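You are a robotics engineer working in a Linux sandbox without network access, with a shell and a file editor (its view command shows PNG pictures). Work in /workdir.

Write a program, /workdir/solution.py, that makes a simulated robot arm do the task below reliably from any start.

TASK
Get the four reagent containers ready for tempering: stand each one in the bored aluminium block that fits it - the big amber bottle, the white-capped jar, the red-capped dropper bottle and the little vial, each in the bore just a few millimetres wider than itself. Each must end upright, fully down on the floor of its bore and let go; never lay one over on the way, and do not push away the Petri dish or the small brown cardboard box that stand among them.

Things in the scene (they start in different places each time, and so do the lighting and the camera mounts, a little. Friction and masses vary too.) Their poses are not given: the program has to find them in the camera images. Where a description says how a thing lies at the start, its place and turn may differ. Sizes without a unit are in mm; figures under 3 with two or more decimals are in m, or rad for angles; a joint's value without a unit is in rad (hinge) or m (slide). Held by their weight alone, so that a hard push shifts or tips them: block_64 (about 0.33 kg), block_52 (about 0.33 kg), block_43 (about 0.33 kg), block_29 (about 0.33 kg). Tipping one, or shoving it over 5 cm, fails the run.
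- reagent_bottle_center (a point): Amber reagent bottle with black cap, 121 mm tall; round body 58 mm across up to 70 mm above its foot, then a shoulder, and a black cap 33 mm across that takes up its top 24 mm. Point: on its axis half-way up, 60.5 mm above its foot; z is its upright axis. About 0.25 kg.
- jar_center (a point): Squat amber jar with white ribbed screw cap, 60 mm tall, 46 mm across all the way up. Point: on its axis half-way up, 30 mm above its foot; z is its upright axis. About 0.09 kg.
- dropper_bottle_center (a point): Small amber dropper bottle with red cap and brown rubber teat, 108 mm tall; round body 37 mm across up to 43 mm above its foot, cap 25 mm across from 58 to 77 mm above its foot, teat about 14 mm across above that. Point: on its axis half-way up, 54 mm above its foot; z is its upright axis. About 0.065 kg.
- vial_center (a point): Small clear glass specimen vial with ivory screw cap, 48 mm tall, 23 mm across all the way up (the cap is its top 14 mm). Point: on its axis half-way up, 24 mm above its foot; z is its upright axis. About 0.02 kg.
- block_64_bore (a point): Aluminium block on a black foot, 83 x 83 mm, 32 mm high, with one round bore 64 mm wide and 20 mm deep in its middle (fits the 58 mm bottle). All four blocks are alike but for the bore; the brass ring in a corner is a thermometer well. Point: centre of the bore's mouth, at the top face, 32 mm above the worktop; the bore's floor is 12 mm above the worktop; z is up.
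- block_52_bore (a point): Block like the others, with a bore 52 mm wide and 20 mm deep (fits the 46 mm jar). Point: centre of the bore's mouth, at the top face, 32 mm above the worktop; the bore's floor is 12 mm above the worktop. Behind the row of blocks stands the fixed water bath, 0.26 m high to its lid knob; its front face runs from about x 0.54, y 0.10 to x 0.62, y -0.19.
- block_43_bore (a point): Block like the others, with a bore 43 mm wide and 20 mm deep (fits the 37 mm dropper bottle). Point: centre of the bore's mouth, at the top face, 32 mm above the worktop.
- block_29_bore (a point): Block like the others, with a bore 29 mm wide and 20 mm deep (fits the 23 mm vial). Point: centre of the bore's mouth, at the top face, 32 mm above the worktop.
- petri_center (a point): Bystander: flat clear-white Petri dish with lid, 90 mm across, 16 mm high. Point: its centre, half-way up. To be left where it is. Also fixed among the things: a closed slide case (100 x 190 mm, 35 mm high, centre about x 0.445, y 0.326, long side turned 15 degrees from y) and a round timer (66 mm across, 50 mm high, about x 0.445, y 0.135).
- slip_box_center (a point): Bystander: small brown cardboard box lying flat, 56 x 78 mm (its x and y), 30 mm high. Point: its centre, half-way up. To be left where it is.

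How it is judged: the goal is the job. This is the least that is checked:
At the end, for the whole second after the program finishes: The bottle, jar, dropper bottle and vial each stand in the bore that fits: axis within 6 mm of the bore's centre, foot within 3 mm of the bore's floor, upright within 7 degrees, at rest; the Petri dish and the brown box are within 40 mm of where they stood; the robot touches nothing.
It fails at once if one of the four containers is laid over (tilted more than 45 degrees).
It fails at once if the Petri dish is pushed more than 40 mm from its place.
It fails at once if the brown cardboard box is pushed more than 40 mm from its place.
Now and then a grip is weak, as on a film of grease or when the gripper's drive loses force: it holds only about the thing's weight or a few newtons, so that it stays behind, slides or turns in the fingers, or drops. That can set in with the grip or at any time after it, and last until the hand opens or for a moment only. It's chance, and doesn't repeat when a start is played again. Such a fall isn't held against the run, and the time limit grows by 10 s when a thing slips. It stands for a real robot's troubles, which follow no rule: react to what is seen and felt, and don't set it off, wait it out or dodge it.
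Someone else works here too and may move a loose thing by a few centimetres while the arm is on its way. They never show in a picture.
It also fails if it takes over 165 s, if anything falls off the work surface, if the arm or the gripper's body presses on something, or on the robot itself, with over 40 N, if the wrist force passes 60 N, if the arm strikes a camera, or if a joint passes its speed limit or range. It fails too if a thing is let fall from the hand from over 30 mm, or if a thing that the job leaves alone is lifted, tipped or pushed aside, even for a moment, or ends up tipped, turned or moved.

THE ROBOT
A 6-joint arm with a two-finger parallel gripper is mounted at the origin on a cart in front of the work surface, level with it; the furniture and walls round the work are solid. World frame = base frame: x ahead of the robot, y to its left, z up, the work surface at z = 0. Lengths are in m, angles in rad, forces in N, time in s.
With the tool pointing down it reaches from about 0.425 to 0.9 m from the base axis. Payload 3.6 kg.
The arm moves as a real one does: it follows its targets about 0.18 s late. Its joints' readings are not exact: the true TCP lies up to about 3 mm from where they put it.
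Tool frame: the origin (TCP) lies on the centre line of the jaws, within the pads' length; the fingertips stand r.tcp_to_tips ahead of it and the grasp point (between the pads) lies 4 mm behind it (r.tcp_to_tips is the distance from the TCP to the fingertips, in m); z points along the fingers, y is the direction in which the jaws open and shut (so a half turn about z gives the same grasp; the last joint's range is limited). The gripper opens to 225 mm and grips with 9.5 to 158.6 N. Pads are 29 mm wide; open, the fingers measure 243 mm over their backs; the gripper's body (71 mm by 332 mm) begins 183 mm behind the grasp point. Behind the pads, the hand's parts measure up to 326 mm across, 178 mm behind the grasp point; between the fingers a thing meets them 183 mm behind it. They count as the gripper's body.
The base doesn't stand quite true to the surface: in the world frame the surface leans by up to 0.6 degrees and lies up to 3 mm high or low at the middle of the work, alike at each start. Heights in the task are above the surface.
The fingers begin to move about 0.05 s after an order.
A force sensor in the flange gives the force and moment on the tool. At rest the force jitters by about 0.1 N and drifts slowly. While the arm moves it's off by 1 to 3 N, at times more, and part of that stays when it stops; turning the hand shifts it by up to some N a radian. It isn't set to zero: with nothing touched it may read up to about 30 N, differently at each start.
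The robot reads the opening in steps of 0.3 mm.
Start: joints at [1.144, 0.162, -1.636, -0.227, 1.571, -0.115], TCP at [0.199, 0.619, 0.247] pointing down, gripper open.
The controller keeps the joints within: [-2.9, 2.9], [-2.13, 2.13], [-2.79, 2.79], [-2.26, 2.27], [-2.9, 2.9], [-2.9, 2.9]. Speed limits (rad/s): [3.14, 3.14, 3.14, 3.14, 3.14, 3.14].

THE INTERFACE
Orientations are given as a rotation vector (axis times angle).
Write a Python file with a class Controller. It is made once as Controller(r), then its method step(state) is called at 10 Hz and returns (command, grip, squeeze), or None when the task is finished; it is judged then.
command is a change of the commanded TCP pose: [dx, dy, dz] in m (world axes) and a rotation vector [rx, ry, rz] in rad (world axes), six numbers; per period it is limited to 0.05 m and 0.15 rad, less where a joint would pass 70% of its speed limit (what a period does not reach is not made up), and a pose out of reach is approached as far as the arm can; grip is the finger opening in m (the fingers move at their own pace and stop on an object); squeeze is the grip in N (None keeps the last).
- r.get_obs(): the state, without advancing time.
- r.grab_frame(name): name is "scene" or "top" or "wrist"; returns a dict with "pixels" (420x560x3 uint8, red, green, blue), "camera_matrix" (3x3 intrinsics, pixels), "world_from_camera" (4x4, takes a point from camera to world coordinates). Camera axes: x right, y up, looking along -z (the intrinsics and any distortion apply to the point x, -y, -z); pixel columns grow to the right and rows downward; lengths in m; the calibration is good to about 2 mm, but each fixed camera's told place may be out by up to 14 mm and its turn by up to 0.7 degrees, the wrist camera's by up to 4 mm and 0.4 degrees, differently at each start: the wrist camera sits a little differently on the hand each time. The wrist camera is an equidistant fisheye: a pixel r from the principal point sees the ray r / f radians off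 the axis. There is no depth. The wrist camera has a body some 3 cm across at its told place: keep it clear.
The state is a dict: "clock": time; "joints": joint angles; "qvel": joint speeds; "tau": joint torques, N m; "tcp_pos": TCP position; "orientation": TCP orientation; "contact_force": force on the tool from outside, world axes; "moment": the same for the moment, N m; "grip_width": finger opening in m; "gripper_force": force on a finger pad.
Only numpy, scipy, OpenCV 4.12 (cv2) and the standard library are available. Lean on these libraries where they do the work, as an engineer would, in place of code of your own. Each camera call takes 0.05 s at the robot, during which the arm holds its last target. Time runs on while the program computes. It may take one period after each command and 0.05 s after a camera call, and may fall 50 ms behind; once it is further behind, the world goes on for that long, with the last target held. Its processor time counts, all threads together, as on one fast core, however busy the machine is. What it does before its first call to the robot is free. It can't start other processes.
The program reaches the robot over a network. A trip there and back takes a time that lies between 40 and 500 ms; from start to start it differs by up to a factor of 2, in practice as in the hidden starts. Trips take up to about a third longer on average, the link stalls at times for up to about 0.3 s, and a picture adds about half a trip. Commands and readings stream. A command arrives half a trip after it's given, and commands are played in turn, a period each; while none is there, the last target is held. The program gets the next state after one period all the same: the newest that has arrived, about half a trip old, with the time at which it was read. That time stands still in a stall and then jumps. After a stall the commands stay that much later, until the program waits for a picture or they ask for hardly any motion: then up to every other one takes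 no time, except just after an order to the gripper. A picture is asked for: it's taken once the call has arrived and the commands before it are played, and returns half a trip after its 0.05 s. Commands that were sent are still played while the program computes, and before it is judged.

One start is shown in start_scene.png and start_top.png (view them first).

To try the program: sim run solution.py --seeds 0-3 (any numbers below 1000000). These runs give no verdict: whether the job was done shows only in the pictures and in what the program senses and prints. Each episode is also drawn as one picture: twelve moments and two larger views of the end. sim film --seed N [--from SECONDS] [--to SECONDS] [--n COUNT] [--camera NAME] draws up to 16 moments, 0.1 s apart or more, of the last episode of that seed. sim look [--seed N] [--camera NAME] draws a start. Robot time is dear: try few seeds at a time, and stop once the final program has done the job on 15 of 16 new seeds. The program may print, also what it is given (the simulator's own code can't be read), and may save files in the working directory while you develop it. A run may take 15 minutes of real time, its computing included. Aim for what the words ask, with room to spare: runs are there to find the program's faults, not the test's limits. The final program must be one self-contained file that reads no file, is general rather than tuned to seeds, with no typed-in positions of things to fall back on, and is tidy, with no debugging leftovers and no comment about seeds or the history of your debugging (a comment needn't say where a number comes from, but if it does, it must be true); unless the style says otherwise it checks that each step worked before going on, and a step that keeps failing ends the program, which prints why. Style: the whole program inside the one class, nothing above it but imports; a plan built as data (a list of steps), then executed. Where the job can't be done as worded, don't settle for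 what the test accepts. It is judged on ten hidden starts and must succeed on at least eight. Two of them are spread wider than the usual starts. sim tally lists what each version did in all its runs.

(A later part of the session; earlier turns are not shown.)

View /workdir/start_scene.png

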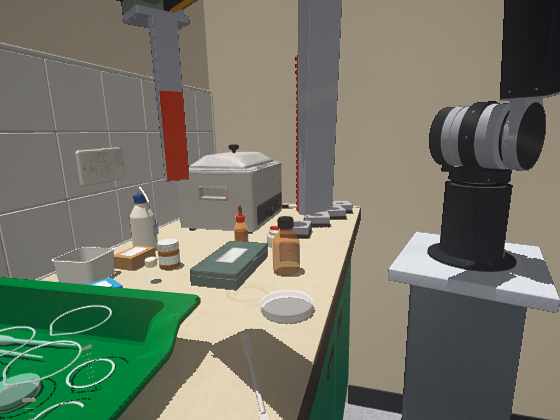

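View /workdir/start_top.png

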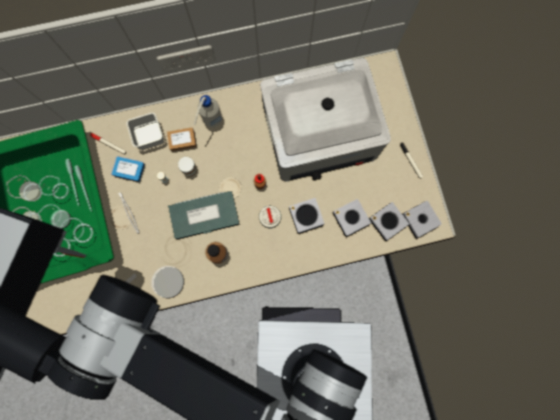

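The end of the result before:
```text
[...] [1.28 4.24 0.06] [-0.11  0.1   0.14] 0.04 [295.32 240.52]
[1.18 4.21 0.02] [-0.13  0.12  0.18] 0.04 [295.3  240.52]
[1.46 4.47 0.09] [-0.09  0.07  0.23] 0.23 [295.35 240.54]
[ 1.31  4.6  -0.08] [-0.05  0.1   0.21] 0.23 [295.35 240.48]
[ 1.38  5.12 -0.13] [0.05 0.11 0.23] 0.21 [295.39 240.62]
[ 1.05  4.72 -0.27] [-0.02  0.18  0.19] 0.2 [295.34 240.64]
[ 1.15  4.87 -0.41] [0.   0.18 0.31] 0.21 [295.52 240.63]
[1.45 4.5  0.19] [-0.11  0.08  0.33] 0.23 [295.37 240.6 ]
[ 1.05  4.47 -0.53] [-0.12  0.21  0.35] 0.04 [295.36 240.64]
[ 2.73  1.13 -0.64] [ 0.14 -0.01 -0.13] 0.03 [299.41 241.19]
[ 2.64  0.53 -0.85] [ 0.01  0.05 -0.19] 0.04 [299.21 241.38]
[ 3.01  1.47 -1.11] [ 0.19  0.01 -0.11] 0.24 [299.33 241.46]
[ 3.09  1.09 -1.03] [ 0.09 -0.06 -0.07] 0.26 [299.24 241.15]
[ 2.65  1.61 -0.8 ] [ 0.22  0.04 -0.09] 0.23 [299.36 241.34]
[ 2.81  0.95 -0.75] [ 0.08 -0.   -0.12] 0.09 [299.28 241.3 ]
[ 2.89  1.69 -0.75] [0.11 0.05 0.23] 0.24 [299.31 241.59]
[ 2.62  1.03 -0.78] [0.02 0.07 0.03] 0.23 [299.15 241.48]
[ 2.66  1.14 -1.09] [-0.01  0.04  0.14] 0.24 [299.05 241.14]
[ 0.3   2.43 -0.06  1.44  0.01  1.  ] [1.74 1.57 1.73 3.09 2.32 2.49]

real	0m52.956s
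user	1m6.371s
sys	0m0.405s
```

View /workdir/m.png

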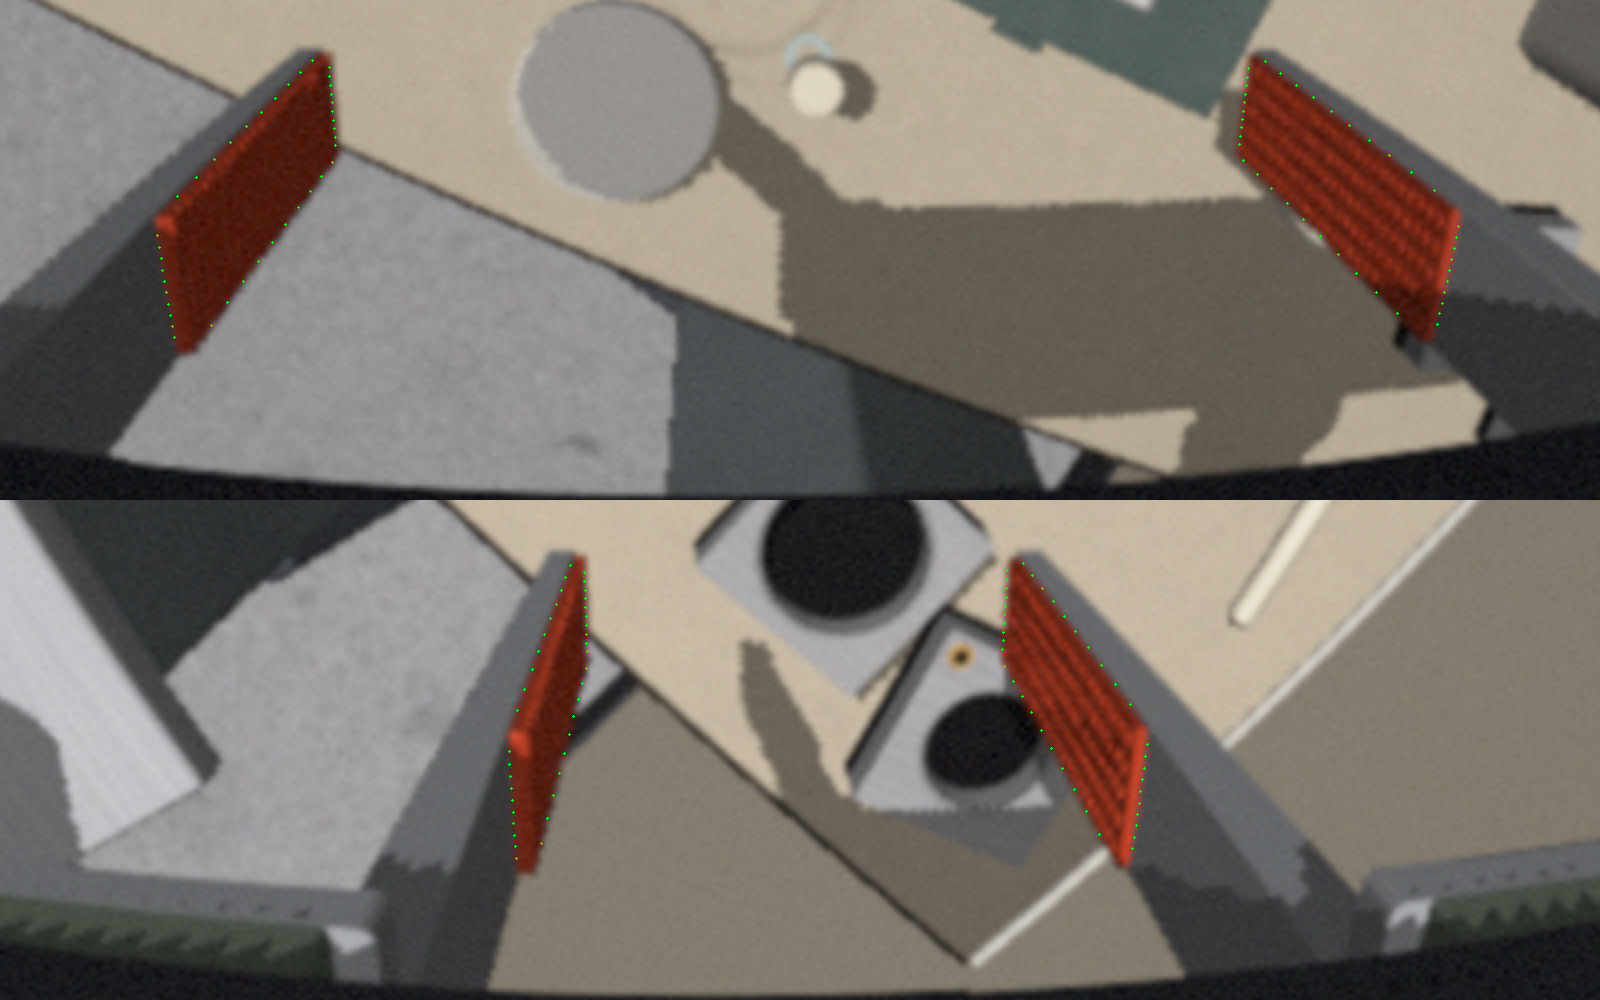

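```bash
cd /workdir; cat > solution.py <<'E'
from collections import Counter
from itertools import product
from types import SimpleNamespace as Record

import cv2
import numpy as np
from scipy.ndimage import gaussian_filter1d
from scipy.optimize import least_squares, linear_sum_assignment
from scipy.spatial.transform import Rotation


class Controller:
    """Stands four reagent containers in the bores that fit them.

    The wrist camera is calibrated on the finger pads, the bench is surveyed, and a
    list of steps is built and executed. Each step is a generator of motion commands
    that checks its own result and raises Failed, upon which recovery steps are queued.
    """

    class Failed(Exception):
        """A step did not achieve what it was for."""

    # What the camera looks for: a rim (or outline) of `radius` at height `rim` over the
    # foot, brighter than its surroundings in the colour mix `mix` by the log ratio
    # `contrast`, with a wall of the same colour, `skirt` deep, below it.
    CONTAINERS = {
        "bottle": dict(width=.058, height=.121, bore=.064, squeeze=20., rim=.121, radius=.0165,
                       skirt=.024, mix=(-1, 0, 0), contrast=.35),
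        "jar": dict(width=.046, height=.060, bore=.052, squeeze=15., rim=.060, radius=.023,
                    skirt=0., mix=(0, 0, 1), contrast=.10),
        "dropper": dict(width=.037, height=.108, bore=.043, squeeze=15., rim=.077, radius=.0125,
                        skirt=.019, mix=(1, -1, 0), contrast=.35),
        "vial": dict(width=.023, height=.048, bore=.029, squeeze=12., rim=.048, radius=.0115,
                     skirt=0., mix=(0, 0, 1), contrast=.08),
    }
    BORE = dict(rim=.032, skirt=0., mix=(-.33, -.33, -.33), contrast=.40)
    BOX = dict(rim=.030, skirt=0., half=(.028, .039), mix=(1, 0, -1), contrast=.20)
    WASH_CAP = dict(rim=.140, radius=.015, skirt=.016, mix=(-1, 0, 1), contrast=.50)
    BORE_FLOOR = .012
    BLOCK_RADIUS = .059

    # Fixed furniture as rounded prisms: x, y, half sizes, turn, rounding radius, height.
    BENCH_TURN = np.radians(15.)
    FURNITURE = [
        (.445, .326, .050, .095, BENCH_TURN, 0., .035),     # slide case
        (.445, .135, 0., 0., 0., .033, .050),               # timer
        (.700, -.013, .125, .152, BENCH_TURN, 0., .185),    # water bath
        (.700, -.013, .105, .132, BENCH_TURN, 0., .235),    # its lid
        (.700, -.013, 0., 0., 0., .025, .260),              # its knob
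        (.950, .255, .100, 1.00, BENCH_TURN, 0., 1.00),     # back wall
    ]
    WORK_AREA = ((.22, -.40), (.78, .62))
    # Places (x, y, yaw) from which the wrist camera sees the bench.
    SURVEY = [(.32, .36, .45), (.50, .38, .25), (.43, .21, .15),
              (.43, .03, -.10), (.41, -.11, -.20), (.37, -.23, -.30)]
    SURVEY_HEIGHT = .21

    # The red face of a finger pad in the tool frame: ends along z, half width, thickness.
    PAD_TIP, PAD_ROOT, PAD_HALF, PAD_THICK = .0039, -.0956, .0129, .0028
    FULL_OPEN = .225
    MIN_REACH = .415
    TIPS_OVER_FOOT = .026       # leaves the fingertips clear of the block at the bore's floor
    CARRY_HEIGHT = .050         # of the foot; low, so that a slip does little harm
    TRAVEL_HEIGHT = .145        # of the fingertips, with the hand empty
    PERIOD = .1
    TOUCH_FORCE = 4.
    MIN_SCORE = .6
    MAX_TRIES = 4

    def __init__(self, r):
        cv2.setNumThreads(1)
        self.r = r
        self.containers = {name: Record(name=name, foot=None, hold=None, **spec)
                           for name, spec in self.CONTAINERS.items()}
        self.bores = {name: Record(name=name + "'s bore", foot=None, radius=spec["bore"] / 2, **self.BORE)
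                      for name, spec in self.CONTAINERS.items()}
        self.box = Record(name="box", foot=None, turn=0., **self.BOX)
        self.wash_bottle = []
        self.plane = np.zeros(3)
        self.grip, self.squeeze = self.FULL_OPEN, 15.
        self.held = None
        self.state = r.get_obs()
        self.adopt_measured_pose()
        self.commands = self.execute()

    def step(self, state):
        self.state = state
        command = next(self.commands, None)
        return None if command is None else (command, self.grip, self.squeeze)

    # ------------------------------------------------------------------ the plan

    def execute(self):
        """Runs the plan; a failed step puts recovery steps in front of what is left."""
        plan = [("survey", None)]
        failures = Counter()
        while plan:
            action, name = plan.pop(0)
            try:
                plan += (yield from getattr(self, action)(name)) or []
            except self.Failed as reason:
                print(f"{self.state['clock']:.1f} s: {action} {name or 'bench'} failed: {reason}")
                failures[action, name] += 1
                if failures[action, name] >= self.MAX_TRIES:
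                    print(f"Giving up: {action} {name or 'bench'} keeps failing.")
                    yield from self.free_hand(name)
                    return
                if name is None:
                    plan.insert(0, (action, None))
                else:
                    plan = ([("free_hand", name), ("search", name)] + self.transfer_steps(name)
                            + [entry for entry in plan if entry[1] != name])
        print(f"Done after {self.state['clock']:.1f} s: all four containers stand in their bores.")

    @staticmethod
    def transfer_steps(name):
        return [(action, name) for action in
                ("approach", "grasp", "lift", "carry", "align", "insert", "release")]

    def build_plan(self, names):
        """Fills the far end of the row first, unless a container is hemmed in by another."""
        plan, gone = [], []
        waiting = sorted(names, key=lambda name: self.bores[name].foot[1])
        while waiting:
            room = [min(self.choose_grasp(self.containers[name], gone)[2], .008) for name in waiting]
            name = waiting.pop(int(np.argmax(room)))
            gone.append(self.containers[name])
            plan += self.transfer_steps(name)
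        return plan + [("inspect", None)]

    # ------------------------------------------------------------------ the steps

    def survey(self, _):
        """Calibrates the camera, finds every thing and the worktop, and returns the plan."""
        self.calibrate_camera()
        views = yield from self.tour(self.SURVEY)
        self.map_bench(views)
        return self.build_plan(self.containers)

    def approach(self, name):
        """Brings the open fingers just over the container, following it if it was moved."""
        c = self.containers[name]
        self.grip = c.width + .024
        yaw = self.choose_grasp(c)[0]
        yield from self.travel(c.foot[:2], yaw, self.TRAVEL_HEIGHT)
        for _ in range(4):
            self.track_neighbours(self.look(), c, include=True)
            yaw, self.grip, room = self.choose_grasp(c)
            if room < 0:
                raise self.Failed("no room for the fingers")
            if np.linalg.norm(c.foot[:2] - self.pos[:2]) > .004 or abs(yaw - self.yaw) > .1:
                yield from self.travel(c.foot[:2], yaw, self.TRAVEL_HEIGHT)
                continue
            hover = c.foot + (0, 0, c.height + .012 + self.r.tcp_to_tips)
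            if self.pos[2] - hover[2] < .02:
                return
            yield from self.move_to(hover, yaw)
        raise self.Failed("the container does not stay in place")

    def grasp(self, name):
        """Closes on the container and records where it sits in the hand."""
        c = self.containers[name]
        yield from self.move_to((*c.foot[:2], self.pos[2]), settle=False)
        if (yield from self.lower(c.foot[2] + self.TIPS_OVER_FOOT + self.r.tcp_to_tips, .06)):
            raise self.Failed("the fingers met something on the way down")
        self.squeeze = c.squeeze
        yield from self.set_grip(0.)
        if abs(self.state["grip_width"] - c.width) > .004:
            raise self.Failed(f"the fingers closed to {self.state['grip_width'] * 1e3:.0f} mm")
        self.held, c.hold = c, Record(offset=np.array([0, 0, self.pos[2] - c.foot[2]]), slid=0.)
        view = self.look()
        fit = self.fit_rim([view], c, np.r_[view.tcp[:2], c.foot[2]])
        if fit is None:
            raise self.Failed("the container is not seen in the hand")
        c.foot = fit.foot
        c.hold.offset = view.tool.inv().apply(fit.foot - view.tcp)
        c.hold.radius, c.hold.width = fit.radius, self.state["grip_width"]

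    def lift(self, name):
        """Raises the container a little and checks that it came along."""
        c = self.containers[name]
        yield from self.move_to(self.pos + (0, 0, .025))
        self.measure_hold(self.look())
        if c.hold.slid > .003:
            raise self.Failed(f"it slid {c.hold.slid * 1e3:.0f} mm in the fingers")

    def carry(self, name):
        """Carries the container to beside its bore, where the camera sees the whole mouth."""
        c, bore = self.containers[name], self.bores[name]
        yaw = self.choose_placing(c, bore)
        yield from self.travel(self.viewpoint(bore, yaw), yaw, self.CARRY_HEIGHT)
        view = self.look()
        self.measure_hold(view)
        if not self.track([view], bore):
            yield from self.move_to(self.pos + (0, 0, .08))
            if not self.track([self.look()], bore, window=.075):
                raise self.Failed("the bore is not seen")
        self.track_neighbours(view, c)

    def align(self, name):
        """Centres the foot over the bore, measuring both in the same picture."""
        c, bore = self.containers[name], self.bores[name]
        for _ in range(4):
            yaw = self.choose_placing(c, bore)
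            target = bore.foot[:2] - self.tool_rotation(yaw).apply(c.hold.offset)[:2]
            yield from self.travel(target, yaw, self.CARRY_HEIGHT)
            yield from self.move_to((*target, bore.foot[2] + bore.rim + .012 + c.hold.offset[2]))
            view = self.look()
            foot = self.measure_hold(view)
            fit = self.fit_rim([view], bore, bore.foot)
            if fit is not None and np.linalg.norm(fit.foot[:2] - bore.foot[:2]) < .002:
                error = (fit.foot + bore.foot)[:2] / 2 - foot[:2]
                if np.linalg.norm(error) < .003:
                    yield from self.move_to(self.pos + (*error, 0), settle=False)
                    return
            else:
                yield from self.carry(name)
        raise self.Failed("the container does not line up with the bore")

    def insert(self, name):
        """Lowers the container until it is felt to stand, and checks how deep that is."""
        c, bore = self.containers[name], self.bores[name]
        floor = bore.foot[2] + self.BORE_FLOOR
        for _ in range(3):
            base = c.hold.offset[2]
            touched = yield from self.lower(floor + base - .005, .015, slow_from=floor + base + .003)
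            foot = self.measure_hold(self.look())
            if foot[2] < floor + .008:
                c.foot = np.r_[foot[:2], floor]
                return
            print(f"{self.state['clock']:.1f} s: {name} stopped {(foot[2] - floor) * 1e3:.0f} mm short", touched)
            yield from self.move_to(self.pos + (0, 0, .010))
            yield from self.carry(name)
            yield from self.align(name)
        raise self.Failed("the container does not go down the bore")

    def release(self, name):
        """Lets go, checks that the container stays in the bore, and rises clear of it."""
        c, bore = self.containers[name], self.bores[name]
        self.held = None
        yield from self.set_grip(c.width + .014)
        fit = self.fit_rim([self.look()], c, c.foot)
        yield from self.move_to((*self.pos[:2], c.foot[2] + c.height + .02), settle=False)
        if fit is None or np.linalg.norm(fit.foot[:2] - bore.foot[:2]) > .005:
            raise self.Failed("the container does not stand in the bore")

    def inspect(self, _):
        """Measures the height of every container and returns steps for any that is not seated."""
        middle = np.mean([bore.foot[1] for bore in self.bores.values()])
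        stations = sorted(self.SURVEY, key=lambda station: abs(station[1] - middle))[:3]
        views = yield from self.tour(sorted(stations, key=lambda station: -station[1]))
        unseated = [name for name, c in self.containers.items()
                    if not (self.track(views, c, free_height=True) and self.is_seated(c))]
        return [entry for name in unseated for entry in [("search", name)] + self.transfer_steps(name)] \
            + [("inspect", None)] * bool(unseated)

    def free_hand(self, name):
        """Stands a held container down where it was picked up, opens the hand and rises."""
        c = self.containers.get(name)
        if self.held is not None:
            if np.linalg.norm(self.pos[:2] - c.foot[:2]) > .01:
                yield from self.travel(c.foot[:2], self.choose_grasp(c)[0], self.CARRY_HEIGHT)
            yield from self.lower(c.foot[2] + c.hold.offset[2] - .004, .015)
            self.held = None
        if c is not None:
            yield from self.set_grip(max(self.grip, c.width + .014))
        yield from self.move_to((*self.pos[:2], max(self.pos[2], self.TRAVEL_HEIGHT + .02)))

    def search(self, name):
        """Finds a container again: first close by, then anywhere on the bench."""
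        c = self.containers[name]
        if self.track([self.look()], c):
            return
        views = yield from self.tour(self.SURVEY)
        if not self.find_container(views, c, (0., .016, .033)):
            raise self.Failed("the container is not seen standing anywhere")

    # ------------------------------------------------------------------ motion

    @staticmethod
    def tool_rotation(yaw):
        return Rotation.from_euler("xz", (np.pi, yaw))

    def adopt_measured_pose(self):
        self.pos = np.array(self.state["tcp_pos"], float)
        self.rotation = Rotation.from_rotvec(self.state["orientation"])
        self.yaw = self.rotation.as_euler("xyz")[2]

    def command(self, pos, yaw):
        """The change that takes the commanded pose to `pos`, pointing down at `yaw`."""
        rotation = self.tool_rotation(yaw)
        change = np.r_[pos - self.pos, (rotation * self.rotation.inv()).as_rotvec()]
        self.pos, self.yaw, self.rotation = np.array(pos, float), yaw, rotation
        return change

    def follow(self, path):
        """Moves along rows of (x, y, z, yaw) with a smooth start and stop."""
        speed, acceleration = (.25, .9) if self.held else (.40, 1.4)
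        arc = np.r_[0, np.cumsum(np.linalg.norm(np.diff(path, axis=0) * (1, 1, 1, .25), axis=1))]
        duration = max(1.5 * arc[-1] / speed, np.sqrt(6 * arc[-1] / acceleration))
        for u in np.linspace(0, 1, int(np.ceil(duration / self.PERIOD)) + 1)[1:]:
            pose = [np.interp(u * u * (3 - 2 * u) * arc[-1], arc, column) for column in path.T]
            yield self.command(pose[:3], pose[3])
            self.check_hold()

    def settle(self):
        """Waits until the arm rests at the commanded pose."""
        deadline = self.state["clock"] + 2.
        while self.state["clock"] < deadline:
            yield np.zeros(6)
            self.check_hold()
            if (np.linalg.norm(self.state["tcp_pos"] - self.pos) < .002
                    and np.abs(self.state["qvel"]).max() < .02):
                return
        if np.linalg.norm(self.state["tcp_pos"] - self.pos) > .004:
            self.adopt_measured_pose()

    def move_to(self, pos, yaw=None, settle=True):
        yield from self.follow(np.array([(*self.pos, self.yaw), (*pos, self.yaw if yaw is None else yaw)]))
        if settle:
            yield from self.settle()

    def travel(self, xy, yaw, height):
        """Goes to `xy` round or over the obstacles, with the lowest point at least `height` up."""
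        path = self.route(np.asarray(xy), yaw, height)
        if path[0, 2] > self.pos[2]:
            yield from self.move_to(path[0, :3], settle=False)
        else:
            ramp = np.linspace(self.pos[2], path[-1, 2], len(path))
            path[:, 2] = np.maximum(path[:, 2], ramp)
        yield from self.follow(path)
        yield from self.settle()

    def tour(self, stations):
        views = []
        for x, y, yaw in stations:
            yield from self.travel((x, y), yaw, self.SURVEY_HEIGHT)
            if self.grip < self.FULL_OPEN:
                yield from self.set_grip(self.FULL_OPEN)
            views.append(self.look())
        return views

    def lower(self, z, speed, slow_from=-np.inf):
        """Goes straight down to `z`; on touching something, stops there and returns True."""
        rest = self.state["contact_force"][2]
        waited = 0
        while waited < 4:
            pace = speed if self.pos[2] > slow_from else speed / 2
            yield self.command((*self.pos[:2], max(z, self.pos[2] - pace * self.PERIOD)), self.yaw)
            if self.state["contact_force"][2] - rest > self.TOUCH_FORCE:
                yield self.command((*self.pos[:2], self.state["tcp_pos"][2]), self.yaw)
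                yield from self.settle()
                return True
            waited += self.pos[2] <= z and self.state["tcp_pos"][2] < z + .004
        return False

    def set_grip(self, width):
        """Orders an opening and waits until the fingers reach it or press on something."""
        self.grip = width
        deadline = self.state["clock"] + 2.5
        while self.state["clock"] < deadline:
            before = self.state
            yield np.zeros(6)
            now = self.state["grip_width"]
            pressing = width < now and self.state["gripper_force"] > self.squeeze / 2
            if abs(now - width) < .001 or (pressing and abs(now - before["grip_width"]) < .0005):
                return

    def check_hold(self):
        """Raises Failed if the fingers have closed further: the container has left them."""
        c = self.held
        if c is not None and self.state["grip_width"] < c.width - .004:
            self.held = None
            self.grip = c.width + .014
            c.foot = np.r_[self.state["tcp_pos"][:2], c.foot[2]]
            raise self.Failed("the container slipped out of the fingers")

    # ------------------------------------------------------------------ clearance and routes

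    def ground(self, xy):
        """Height of the worktop."""
        return self.plane[0] + (np.asarray(xy)[..., :2] - (.5, .1)) @ self.plane[1:]

    def is_seated(self, c):
        return abs(c.foot[2] - self.ground(c.foot) - self.BORE_FLOOR) < .007

    def obstacles(self, ignore=()):
        """Everything on the bench as rounded prisms, with heights in the world frame."""
        prisms = self.FURNITURE + self.wash_bottle
        if self.box.foot is not None:
            prisms.append((*self.box.foot[:2], *self.box.half, self.box.turn, 0., self.box.rim))
        prisms += [(*bore.foot[:2], 0, 0, 0, self.BLOCK_RADIUS, bore.rim)
                   for bore in self.bores.values() if bore.foot is not None]
        prisms += [(*c.foot[:2], 0, 0, 0, c.width / 2, c.foot[2] - self.ground(c.foot) + c.height)
                   for c in self.containers.values()
                   if c.foot is not None and all(c is not other for other in ignore)]
        prisms = np.array(prisms)
        prisms[:, 6] += self.ground(prisms)
        return prisms

    @staticmethod
    def distances(points, prisms):
        """Signed horizontal distance from each point to each prism."""
        x, y, half_x, half_y, turn, radius, _ = prisms.T
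        dx, dy = points[..., 0, None] - x, points[..., 1, None] - y
        u = np.abs(dx * np.cos(turn) + dy * np.sin(turn)) - half_x
        v = np.abs(dy * np.cos(turn) - dx * np.sin(turn)) - half_y
        return np.hypot(np.maximum(u, 0), np.maximum(v, 0)) + np.minimum(np.maximum(u, v), 0) - radius

    def hand_points(self, opening, load=None):
        """Points on the fingers, the gripper's body and a held container, z up from the TCP."""
        tips = -self.r.tcp_to_tips
        points = [(x, side * (opening / 2 + back), tips + up)
                  for side, x in product((-1, 1), (-.0145, 0, .0145))
                  for back, up in ((0, 0), (.010, 0), (.016, .04), (.022, .10))]
        points += [(x, y, .182) for x, y in product((-.036, .036), np.linspace(-.166, .166, 9))]
        if load is not None:
            points += [(*xy, -load.hold.offset[2]) for xy in self.circle(12) * load.width / 2]
        return np.array(points)

    @staticmethod
    def circle(count):
        angles = np.linspace(0, 2 * np.pi, count, endpoint=False)
        return np.c_[np.cos(angles), np.sin(angles)]

    @staticmethod
    def turned(points, yaws):
        """The points' x and y turned by each yaw."""
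        cos, sin = np.cos(yaws)[..., None], np.sin(yaws)[..., None]
        return np.stack([cos * points[:, 0] - sin * points[:, 1], sin * points[:, 0] + cos * points[:, 1]], -1)

    def finger_room(self, foot, opening, ignore):
        """Candidate yaws for holding a thing at `foot`, and the hand's clearance at each."""
        yaws = np.radians(np.arange(-100, 101, 10) + 10 * round(np.degrees(np.arctan2(foot[1], foot[0])) / 10))
        points, prisms = self.hand_points(opening), self.obstacles(ignore)
        above = foot[2] + self.TIPS_OVER_FOOT + self.r.tcp_to_tips + points[:, 2, None] - prisms[:, 6]
        beside = self.distances(foot[:2] + self.turned(points, yaws), prisms)
        return yaws, np.maximum(beside, 3 * above).min(axis=(1, 2))

    def choose_grasp(self, c, gone=()):
        """The yaw and opening that leave most room round the fingers, and that room."""
        options = []
        for gap in (.012, .006):
            yaws, room = self.finger_room(c.foot, c.width + 2 * gap, [c, *gone])
            merit = (np.minimum(room, .015) + .1 * np.minimum(room, .035) + gap / 2
                     - .001 * np.abs(yaws - self.BENCH_TURN) - .0005 * np.abs(yaws - self.yaw))
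            best = merit.argmax()
            options.append((merit[best], yaws[best], c.width + 2 * gap, room[best]))
        return max(options)[1:]

    def choose_placing(self, c, bore):
        """The yaw that leaves room to let go and gives the camera a good view of the bore."""
        yaws, room = self.finger_room(bore.foot + (0, 0, self.BORE_FLOOR), c.width + .014, [c])
        standoff = np.array([np.linalg.norm(self.viewpoint(bore, yaw) - bore.foot[:2]) for yaw in yaws])
        merit = np.minimum(room, .015) + .1 * np.minimum(standoff, .04) - .002 * np.abs(yaws - self.yaw)
        return yaws[merit.argmax()]

    def viewpoint(self, bore, yaw):
        """A TCP place short of the bore, so that the held container does not hide it."""
        xy = bore.foot[:2] - .05 * np.array([np.cos(yaw), np.sin(yaw)])
        return xy * max(1, self.MIN_REACH / np.linalg.norm(xy))

    def route(self, goal, yaw, height):
        """The best of a fan of curves to `goal`, each raised over what lies under it."""
        start = self.pos[:2]
        opening = self.held.width if self.held else max(self.grip, self.state["grip_width"])
        points = self.hand_points(opening, self.held)
        prisms = self.obstacles([self.held])
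        length = np.linalg.norm(goal - start)
        u = np.linspace(0, 1, 6 + int(length / .015 + abs(yaw - self.yaw) / .15))
        yaws = self.yaw + u * (yaw - self.yaw)
        outline = self.turned(points, yaws)
        across = (goal - start)[::-1] * (-1, 1)
        bends = (0,) if length < .03 else (0, -.15, .15, -.35, .35, -.6, .6)
        best = (np.inf, None)
        for early, late in product(bends, bends):
            xy = (start + np.outer(u, goal - start)
                  + np.outer(3 * u * (1 - u) * (early * (1 - u) + late * u), across))
            arc = np.r_[0, np.cumsum(np.linalg.norm(np.diff(xy, axis=0), axis=1))]
            margin = np.minimum(.005 + .25 * np.minimum(arc, arc[-1] - arc), .02)
            near = self.distances(xy[:, None] + outline, prisms) < margin[:, None, None]
            lowest = self.ground(xy) + height - points[:, 2].min()
            needed = np.where(near, prisms[:, 6] + .015 - points[:, 2, None], 0).max(axis=(1, 2))
            apart = np.maximum(np.abs(arc - arc[:, None]) - .015, 0)
            z = np.maximum(lowest, (needed - 15 * apart ** 2).max(axis=1))
            inside = np.maximum(self.MIN_REACH - np.linalg.norm(xy, axis=1), 0)
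            cost = arc[-1] + 3 * (z - lowest).max() + 5 * (z - lowest).mean() + 100 * inside.max()
            if cost < best[0]:
                best = (cost, np.c_[xy, z, yaws])
        return best[1]

    # ------------------------------------------------------------------ the camera

    def project(self, points, position, rotation):
        """Pixels of points for the fisheye at the given pose."""
        local = (points.reshape(-1, 3) - position) @ rotation.as_matrix()
        rays = local[:, :2] * (1, -1) / np.maximum(-local[:, 2:], 1e-3)
        pixels = cv2.fisheye.distortPoints(rays[None], self.intrinsics, np.zeros(4))
        return pixels.reshape(*points.shape[:-1], 2)

    @staticmethod
    def sample(image, pixels, interpolation=cv2.INTER_LINEAR):
        return cv2.remap(image, pixels.astype(np.float32), None, interpolation)

    @staticmethod
    def falling_edges(profiles, blur):
        """Index and steepness of the steepest fall inside each row."""
        fall = -gaussian_filter1d(profiles, blur, axis=1, order=1, mode="nearest")
        peak = np.zeros(fall.shape, bool)
        peak[:, 1:-1] = (fall[:, 1:-1] >= fall[:, :-2]) & (fall[:, 1:-1] > fall[:, 2:])
        fall = np.where(peak, fall, 0)
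        return fall.argmax(axis=1), fall.max(axis=1)

    def calibrate_camera(self):
        """Fits the camera's pose on the hand to the outlines of the two red pads."""
        frame, state = self.r.grab_frame("wrist"), self.r.get_obs()
        self.intrinsics = np.asarray(frame["camera_matrix"], float)
        pose, to_tool = np.asarray(frame["world_from_camera"]), Rotation.from_rotvec(state["orientation"]).inv()
        self.told_mount = (to_tool.apply(pose[:3, 3] - state["tcp_pos"]), to_tool * Rotation.from_matrix(pose[:3, :3]))
        redness = frame["pixels"].astype(np.float32) @ np.float32((1, -1, 0))
        inner, outer = state["grip_width"] / 2, state["grip_width"] / 2 + self.PAD_THICK
        edges = []
        for side, x, z in [(side, x, z) for side in (-1, 1)
                           for x, z in zip(np.linspace(-.01, .01, 10), np.linspace(0, -.085, 10))]:
            edges += [((x, side * inner, self.PAD_TIP), (0, 0, 1)), ((x, side * outer, self.PAD_ROOT), (0, 0, -1)),
                      ((-self.PAD_HALF, side * inner, z), (-1, 0, 0)), ((self.PAD_HALF, side * outer, z), (1, 0, 0))]
        points, outward = np.array(edges).transpose(1, 0, 2)
        spread = np.repeat((.005, .008), 3)

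        def mount(error):
            return self.told_mount[0] + error[:3], Rotation.from_rotvec(error[3:]) * self.told_mount[1]

        error = np.zeros(6)
        for reach in (10, 4, 3):
            at, along, out = (self.project(points + 1e-3 * step, *mount(error))
                              for step in (0, np.cross(outward, (0, 1, 0)), outward))
            normal = (along - at)[:, ::-1] * (1, -1)
            normal *= (np.sign(np.sum((out - at) * normal, axis=1)) / np.linalg.norm(normal, axis=1))[:, None]
            line = at[:, None] + np.arange(-reach, reach, .2)[:, None] * normal[:, None]
            index, _ = self.falling_edges(self.sample(redness, line, cv2.INTER_CUBIC), 4)
            found = line[np.arange(len(line)), index]
            fit = least_squares(
                lambda e: np.r_[np.sum((self.project(points, *mount(e)) - found) * normal, axis=1), e / spread],
                error, loss="soft_l1", f_scale=.4, x_scale=spread)
            error = fit.x
        if np.median(np.abs(fit.fun)) > .6:
            raise self.Failed("the finger pads are not seen where they should be")
        self.mount = mount(error)

    def look(self):
        """A wrist picture with its calibrated pose and a mask of what the hand does not hide."""
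        frame = self.r.grab_frame("wrist")
        pose = np.asarray(frame["world_from_camera"])
        tool = Rotation.from_matrix(pose[:3, :3]) * self.told_mount[1].inv()
        tcp = pose[:3, 3] - tool.apply(self.told_mount[0])
        pixels = frame["pixels"].astype(np.float32)
        clear = np.ones(pixels.shape[:2], np.uint8)
        half = self.r.get_obs()["grip_width"] / 2
        for side in (-1, 1):
            self.hide(clear, [(x, side * (half + back), z) for x in (-.015, .015)
                              for back, z in ((0, .007), (.010, .007), (0, -.19), (.024, -.19))])
        for y in np.arange(-.24, .24, .04):
            self.hide(clear, list(product((-.06, .038), (y, y + .04), (-.182,))))
            self.hide(clear, list(product((.038, .08), (y, y + .04), (-.182,)))[:2]
                      + list(product((.038,), (y, y + .04), (-.27,))))
        return Record(pixels=pixels, log=np.log(pixels + 10), clear=clear, tcp=tcp, tool=tool,
                      position=tcp + tool.apply(self.mount[0]), rotation=tool * self.mount[1])

    def hide(self, mask, corners):
        """Clears the mask where a convex solid, given in the tool frame, covers the picture."""
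        pixels = self.project(np.array(corners), *self.mount).round().astype(np.int32)
        cv2.fillConvexPoly(mask, cv2.convexHull(pixels), 0)

    def clear_mask(self, view, thing):
        """The part of a picture in which `thing` is hidden by neither the hand nor its load."""
        if self.held is None or thing is self.held:
            return view.clear
        c, mask = self.held, view.clear.copy()
        self.hide(mask, [c.hold.offset + (*xy, -up) for xy in self.circle(24) * (c.width / 2 + .001)
                         for up in (0, c.height)])
        return mask

    # ------------------------------------------------------------------ finding things

    @staticmethod
    def view_weight(view, points):
        """Views from straight above count most."""
        slant = np.linalg.norm(points[..., :2] - view.position[:2], axis=-1) / (view.position[2] - points[..., 2])
        return np.exp(-(slant / .6) ** 2)

    def score_outlines(self, views, thing, outlines, corners, base=0.):
        """How well each outline, a pair of inner and outer points, fits at each place of a grid.

        The pictures are rectified onto the plane of the thing's rim, so that only an
        outline at that height lines up in all of them. Scores run from -1 to 1.
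        """
        cell = .0015
        border = int(np.abs(outlines).max() / cell) + 2
        xs, ys = (np.arange(low - border * cell, high + border * cell, cell) for low, high in np.transpose(corners))
        xy = np.stack(np.meshgrid(xs, ys, indexing="ij"), axis=-1)
        points = np.dstack([xy, self.ground(xy) + base + thing.rim - thing.skirt / 2])

        def shifted(image, i=0, j=0):
            return image[border + i:len(xs) - border + i, border + j:len(ys) - border + j]

        total = np.zeros((len(outlines), *shifted(xy).shape[:2]), np.float32)
        weights = np.full_like(total, .12)
        for view in views:
            pixels = self.project(points, view.position, view.rotation)
            image = self.sample(view.log @ np.float32(thing.mix) / thing.contrast, pixels)
            image[self.sample(self.clear_mask(view, thing), pixels, cv2.INTER_NEAREST) == 0] = np.nan
            weight = np.float32(self.view_weight(view, shifted(points)) / len(outlines[0]))
            for k, outline in enumerate(np.round(np.array(outlines) / cell).astype(int)):
                steps = np.clip([shifted(image, *inner) - shifted(image, *outer) for inner, outer in outline], -1, 1)
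                seen = ~np.isnan(steps)
                total[k] += weight * steps.sum(axis=0, where=seen)
                weights[k] += weight * seen.sum(axis=0)
        return total / weights, shifted(points) - (0, 0, thing.rim - thing.skirt / 2)

    def ring(self, thing):
        gap = .0025 + thing.skirt / 6
        return self.circle(16)[:, None] * np.array([[thing.radius - gap], [thing.radius + gap]])

    def fit_rim(self, views, thing, foot, free_height=False, radius=None, reach=.005):
        """Fits the thing's rim to sub-pixel edges, starting from `foot`; None if it is not there."""
        directions = self.circle(48)
        prior = np.r_[foot[2] + thing.rim, radius or thing.radius]
        spread = np.array([.01 if free_height else 1e-5, 1e-5 if radius else 2e-4])
        guess = np.r_[foot[:2], prior]
        for span in (reach, .003, .002):
            offsets = guess[3] + np.arange(-span, span, .0001)
            rows = []
            for view in views:
                weight = self.view_weight(view, guess[:3])
                if weight < .1:
                    continue
                drop = thing.skirt * (directions @ (view.position[:2] - guess[:2]) > 0)
                line = np.dstack([guess[:2] + directions[:, None] * offsets[:, None],
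                                  np.repeat(guess[2] - drop[:, None], len(offsets), axis=1)])
                pixels = self.project(line, view.position, view.rotation)
                index, fall = self.falling_edges(
                    self.sample(view.pixels @ np.float32(thing.mix), pixels, cv2.INTER_CUBIC), 7)
                edge = line[np.arange(len(line)), index]
                slope = (edge - view.position)[:, :2] / (edge - view.position)[:, 2:]
                seen = self.sample(self.clear_mask(view, thing), pixels, cv2.INTER_NEAREST).all(axis=1)
                rows.append(np.c_[edge, slope, drop, np.clip(fall / .3, 0, 1), np.full(len(line), weight)][seen])
            if sum(map(len, rows)) < 12:
                return None
            rows = np.vstack(rows)
            edge, slope, (drop, strength, weight) = rows[:, :3], rows[:, 3:5], rows[:, 5:].T

            def misfit(p):
                on_plane = edge[:, :2] + slope * (p[2] - drop - edge[:, 2])[:, None]
                return (np.linalg.norm(on_plane - p[:2], axis=1) - p[3]) / .0004

            guess = least_squares(lambda p: np.r_[misfit(p) * strength * np.sqrt(weight), (p[2:] - prior) / spread],
                                  guess, loss=self.edge_loss, x_scale=.001, max_nfev=30).x
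        support = np.average((np.abs(misfit(guess)) < 2.5) & (strength > .5), weights=weight)
        if support < .5 or abs(guess[3] - thing.radius) > .0015:
            return None
        return Record(foot=guess[:3] - (0, 0, thing.rim), radius=guess[3], support=support)

    @staticmethod
    def edge_loss(squares):
        """Cauchy loss for the edge points, plain squares for the two priors that follow them."""
        loss = np.array([np.log1p(squares), 1 / (1 + squares), -1 / (1 + squares) ** 2])
        loss[:, -2:] = squares[-2:], (1, 1), (0, 0)
        return loss

    def locate(self, views, thing, corners, base=0., free_height=False):
        """The best match for a round thing within an area, refined; None if there is none."""
        (score,), feet = self.score_outlines(views, thing, [self.ring(thing)], corners, base)
        best = np.unravel_index(score.argmax(), score.shape)
        fit = self.fit_rim(views, thing, feet[best], free_height) if score[best] > self.MIN_SCORE else None
        if fit is not None:
            fit.score = score[best]
        return fit

    def track(self, views, thing, window=.055, free_height=False):
        """Looks for a thing near its last place and updates that; returns whether it was found."""
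        corners = (thing.foot[:2] - window, thing.foot[:2] + window)
        fit = self.locate(views, thing, corners, thing.foot[2] - self.ground(thing.foot), free_height)
        if fit is not None:
            thing.foot = fit.foot
        return fit is not None

    def track_neighbours(self, view, c, include=False):
        if include and not self.track([view], c):
            raise self.Failed("the container is not seen")
        for other in self.containers.values():
            if other is not c and np.linalg.norm(other.foot[:2] - view.tcp[:2]) < .16:
                self.track([view], other)
        if self.box.foot is not None and np.linalg.norm(self.box.foot[:2] - view.tcp[:2]) < .16:
            self.find_box([view], (self.box.foot[:2] - .05, self.box.foot[:2] + .05))

    def measure_hold(self, view):
        """Measures how the container sits in the hand now and returns its foot."""
        c = self.held
        expected = view.tcp + view.tool.apply(c.hold.offset)
        for slide in (0., .012, .024, .036):
            fit = self.fit_rim([view], c, expected - (0, 0, slide), radius=c.hold.radius)
            if fit is not None:
                break
        else:
            raise self.Failed("the container is not seen in the hand")
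        # A container slides along its axis, so the line of sight to its rim gives the depth.
        sight = view.tool.inv().apply(fit.foot + (0, 0, c.rim) - view.position)
        depth = sight[2] * (c.hold.offset[0] - self.mount[0][0]) / sight[0]
        slid = self.mount[0][2] + depth + c.rim - c.hold.offset[2]
        c.hold.slid += slid
        c.hold.offset[2] += slid
        return view.tcp + view.tool.apply(c.hold.offset)

    def find_container(self, views, c, bases=(0.,)):
        fits = [self.locate(views, c, self.WORK_AREA, base, free_height=True) for base in bases]
        fits = [fit for fit in fits if fit is not None]
        if fits:
            c.foot = max(fits, key=lambda fit: fit.score).foot
        return bool(fits)

    def find_bores(self, views):
        """Finds the four best dark mouths and gives each container the one of its size."""
        bores = list(self.bores.values())
        scores, feet = self.score_outlines(views, bores[0], [self.ring(bore) for bore in bores], self.WORK_AREA)
        left, matches = scores.max(axis=0), []
        for _ in bores:
            apart = np.linalg.norm(feet - feet[np.unravel_index(left.argmax(), left.shape)], axis=-1)
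            matches.append([(score[apart < .012].max(), feet[apart < .012][score[apart < .012].argmax()])
                            for score in scores])
            left[apart < .07] = -1
        for place, size in zip(*linear_sum_assignment([[-score for score, _ in row] for row in matches])):
            fit = self.fit_rim(views, bores[size], matches[place][size][1], free_height=True)
            if fit is None:
                raise self.Failed(f"the {bores[size].name} is not seen")
            bores[size].foot = fit.foot

    def find_box(self, views, corners):
        """Updates the brown box's place and turn if it is seen."""
        half = np.array(self.box.half)
        sides = [(normal * half + normal[::-1] * half * along, normal)
                 for normal in self.circle(4).round() for along in (-.7, 0, .7)]
        pairs = np.array([(point - .004 * normal, point + .005 * normal) for point, normal in sides])
        turns = np.radians(np.arange(0, 180, 15))
        outlines = self.turned(pairs.reshape(-1, 2), turns).reshape(len(turns), -1, 2, 2)
        scores, feet = self.score_outlines(views, self.box, outlines, corners)
        best = np.unravel_index(scores.argmax(), scores.shape)
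        if scores[best] > self.MIN_SCORE:
            self.box.foot, self.box.turn = feet[best[1:]], turns[best[0]]

    def find_wash_bottle(self, views):
        """Adds the blue-capped wash bottle and its spout to the obstacles if it is seen."""
        cap = Record(**self.WASH_CAP)
        (score,), feet = self.score_outlines(views, cap, [self.ring(cap)], self.WORK_AREA)
        if score.max() < self.MIN_SCORE:
            return
        foot = feet[np.unravel_index(score.argmax(), score.shape)]
        headings = np.radians(np.arange(0, 360, 3))
        ridge = np.zeros(len(headings))
        for view in views:
            lines = []
            for aside in (0, -.007, .007):
                spout = np.linspace((.025, aside, .150), (.070, aside, .133), 12)
                line = np.dstack([foot[:2] + self.turned(spout, headings),
                                  np.tile(foot[2] + spout[:, 2], (len(headings), 1))])
                lines.append(self.sample(view.log[..., 2], self.project(line, view.position, view.rotation)))
            ridge += self.view_weight(view, foot) * np.clip(lines[0] - np.maximum(*lines[1:]), 0, .1).mean(axis=1)
        heading = headings[ridge.argmax()]
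        middle = foot[:2] + .038 * np.array([np.cos(heading), np.sin(heading)])
        self.wash_bottle = [(*foot[:2], 0, 0, 0, .035, .145), (*middle, .038, 0, heading, .006, .165)]

    def map_bench(self, views):
        """Finds all things, fits the worktop's plane to their feet and stands them on it."""
        self.find_bores(views)
        for c in self.containers.values():
            if not self.find_container(views, c):
                raise self.Failed(f"the {c.name} is not seen")
        things = [*self.bores.values(), *self.containers.values()]
        feet = np.array([thing.foot for thing in things])
        design = np.c_[np.ones(len(feet)), feet[:, :2] - (.5, .1)]
        self.plane = least_squares(lambda p: np.r_[(design @ p - feet[:, 2]) / .001, p[1:] / .007],
                                   np.zeros(3), loss="soft_l1").x
        for thing in things:
            thing.foot[2] = self.ground(thing.foot)
        self.find_box(views, self.WORK_AREA)
        self.find_wash_bottle(views)
E
cat > dev/off.py <<'E'
import sys,pickle,time,numpy as np,cv2
sys.path.insert(0,'/workdir')
from solution import Controller,Record
np.set_printoptions(precision=1,suppress=True,linewidth=200)
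class Fake:
    tcp_to_tips=.008
    def __init__(s,fo): s.fo=fo
    def get_obs(s): return s.fo[1]
    def grab_frame(s,n): return s.fo[0]
def load(frames):
    r=Fake(frames[0]);c=Controller(r);c.calibrate_camera();V=[]
    for fo in frames[1:]:
        r.fo=fo;V.append(c.look())
    return c,V
def report(c,V):
    t=time.process_time()
    try: c.map_bench(V)
    except c.Failed as e: print('FAIL',e)
    print('cpu',time.process_time()-t,'plane',c.plane*1e3,'box',c.box.foot,np.degrees(c.box.turn),np.array(c.wash_bottle)[:,[0,1,4]].ravel()*1e3 if c.wash_bottle else None)
    for th in [*c.bores.values(),*c.containers.values()]:
        (s,),feet=c.score_outlines(V,th,[c.ring(th)],c.WORK_AREA);b=np.unravel_index(s.argmax(),s.shape)
        s2=np.where(np.linalg.norm(feet-feet[b],axis=-1)>.03,s,-1);b2=np.unravel_index(s2.argmax(),s.shape)
        f=c.fit_rim(V,th,feet[b] if th.foot is None else th.foot,True)
        print(f'{th.name:15s} {s[b]:.2f} next {s2[b2]:.2f}',feet[b][:2]*1e3,feet[b2][:2]*1e3,f and (f.foot*1e3,round((f.radius-th.radius)*1e3,2),round(f.support,2)))
if __name__=='__main__':
  for f in('1991','511'):
    W=pickle.load(open(f'/workdir/data/p1_{f}.pkl','rb'))[1]
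    c,V=load([w[1:] for w in W[2:8]]);report(c,V)
  cv2.imwrite('/workdir/m.png',np.hstack([(v.pixels[...,::-1]*.6+100*(1-v.clear[...,None])).astype('u1') for v in load([w[1:] for w in (W[2],W[3],W[9],W[11])])[1]]))
E
python3 dev/off.py
```

View /workdir/m.png

```text
cpu 11.510676520999999 plane [-3.8  0.2  5. ] box [ 0.7  0.4 -0. ] 45.0 None
bottle's bore   0.85 next 0.50 [ 430. -295.] [562. 344.] (array([ 429.4, -295. ,   -6.4]), np.float64(-0.16), np.float64(1.0))
jar's bore      0.93 next 0.56 [ 482.5 -101.5] [ 431.5 -292. ] (array([ 483. , -101.4,   -5.2]), np.float64(-0.06), np.float64(0.95))
dropper's bore  0.92 next 0.60 [467.5  -2.5] [484. -97.] (array([466.6,  -2.4,  -4.2]), np.float64(-0.15), np.float64(0.93))
vial's bore     0.81 next 0.52 [ 421.  -194.5] [463.   5.] (array([ 420.4, -193.6,   -5.3]), np.float64(-0.36), np.float64(0.85))
bottle          0.95 next 0.70 [562. 344.] [757. 320.] (array([563.6, 342. ,  -2.8]), np.float64(-1.14), np.float64(0.81))
jar             0.88 next 0.60 [530.5 461. ] [572.5 537.5] (array([530. , 461. ,  -3.9]), np.float64(-0.77), np.float64(0.86))
dropper         0.74 next 0.46 [658.  213.5] [569.5 536. ] (array([657. , 213.6,   2.8]), np.float64(-0.9), np.float64(0.61))
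vial            0.79 next 0.75 [347.5 237.5] [ 397. -274.] (array([347.3, 237.5,  -1.2]), np.float64(-0.73), np.float64(0.9))
cpu 11.031934726999996 plane [-3.5 -4.7  7.8] box [ 0.7  0.4 -0. ] 45.0 [ 749.5  317.     0.   714.8  332.5 2722.7]
bottle's bore   0.84 next 0.49 [ 449.5 -196. ] [653.5 213.5] (array([ 447.5, -196.6,   -7. ]), np.float64(-0.35), np.float64(0.91))
jar's bore      0.80 next 0.79 [ 449.5 -194.5] [ 458.5 -296.5] (array([ 458.1, -297.3,   -7. ]), np.float64(-0.32), np.float64(0.95))
dropper's bore  0.90 next 0.82 [458.5  14. ] [ 460. -292.] (array([458. ,  14.3,  -3.1]), np.float64(-0.12), np.float64(0.92))
vial's bore     0.88 next 0.61 [452.5 -89.5] [ 454.  -284.5] (array([452.5, -88.1,  -2.9]), np.float64(-0.06), np.float64(0.94))
bottle          0.94 next 0.77 [653.5 215. ] [ 467.5 -271. ] (array([652.4, 215.4,  -3.5]), np.float64(-1.13), np.float64(0.75))
jar             0.92 next 0.61 [541.  360.5] [572.5 539. ] (array([541.3, 359.7,  -3.7]), np.float64(-0.53), np.float64(0.83))
dropper         0.93 next 0.44 [430.  471.5] [569.5 534.5] (array([430.8, 470. ,   9.8]), np.float64(-0.03), np.float64(0.7))
vial            0.87 next 0.74 [326.5 366.5] [ 484. -211.] (array([326.8, 366. ,  -0.9]), np.float64(-0.71), np.float64(0.8))
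```

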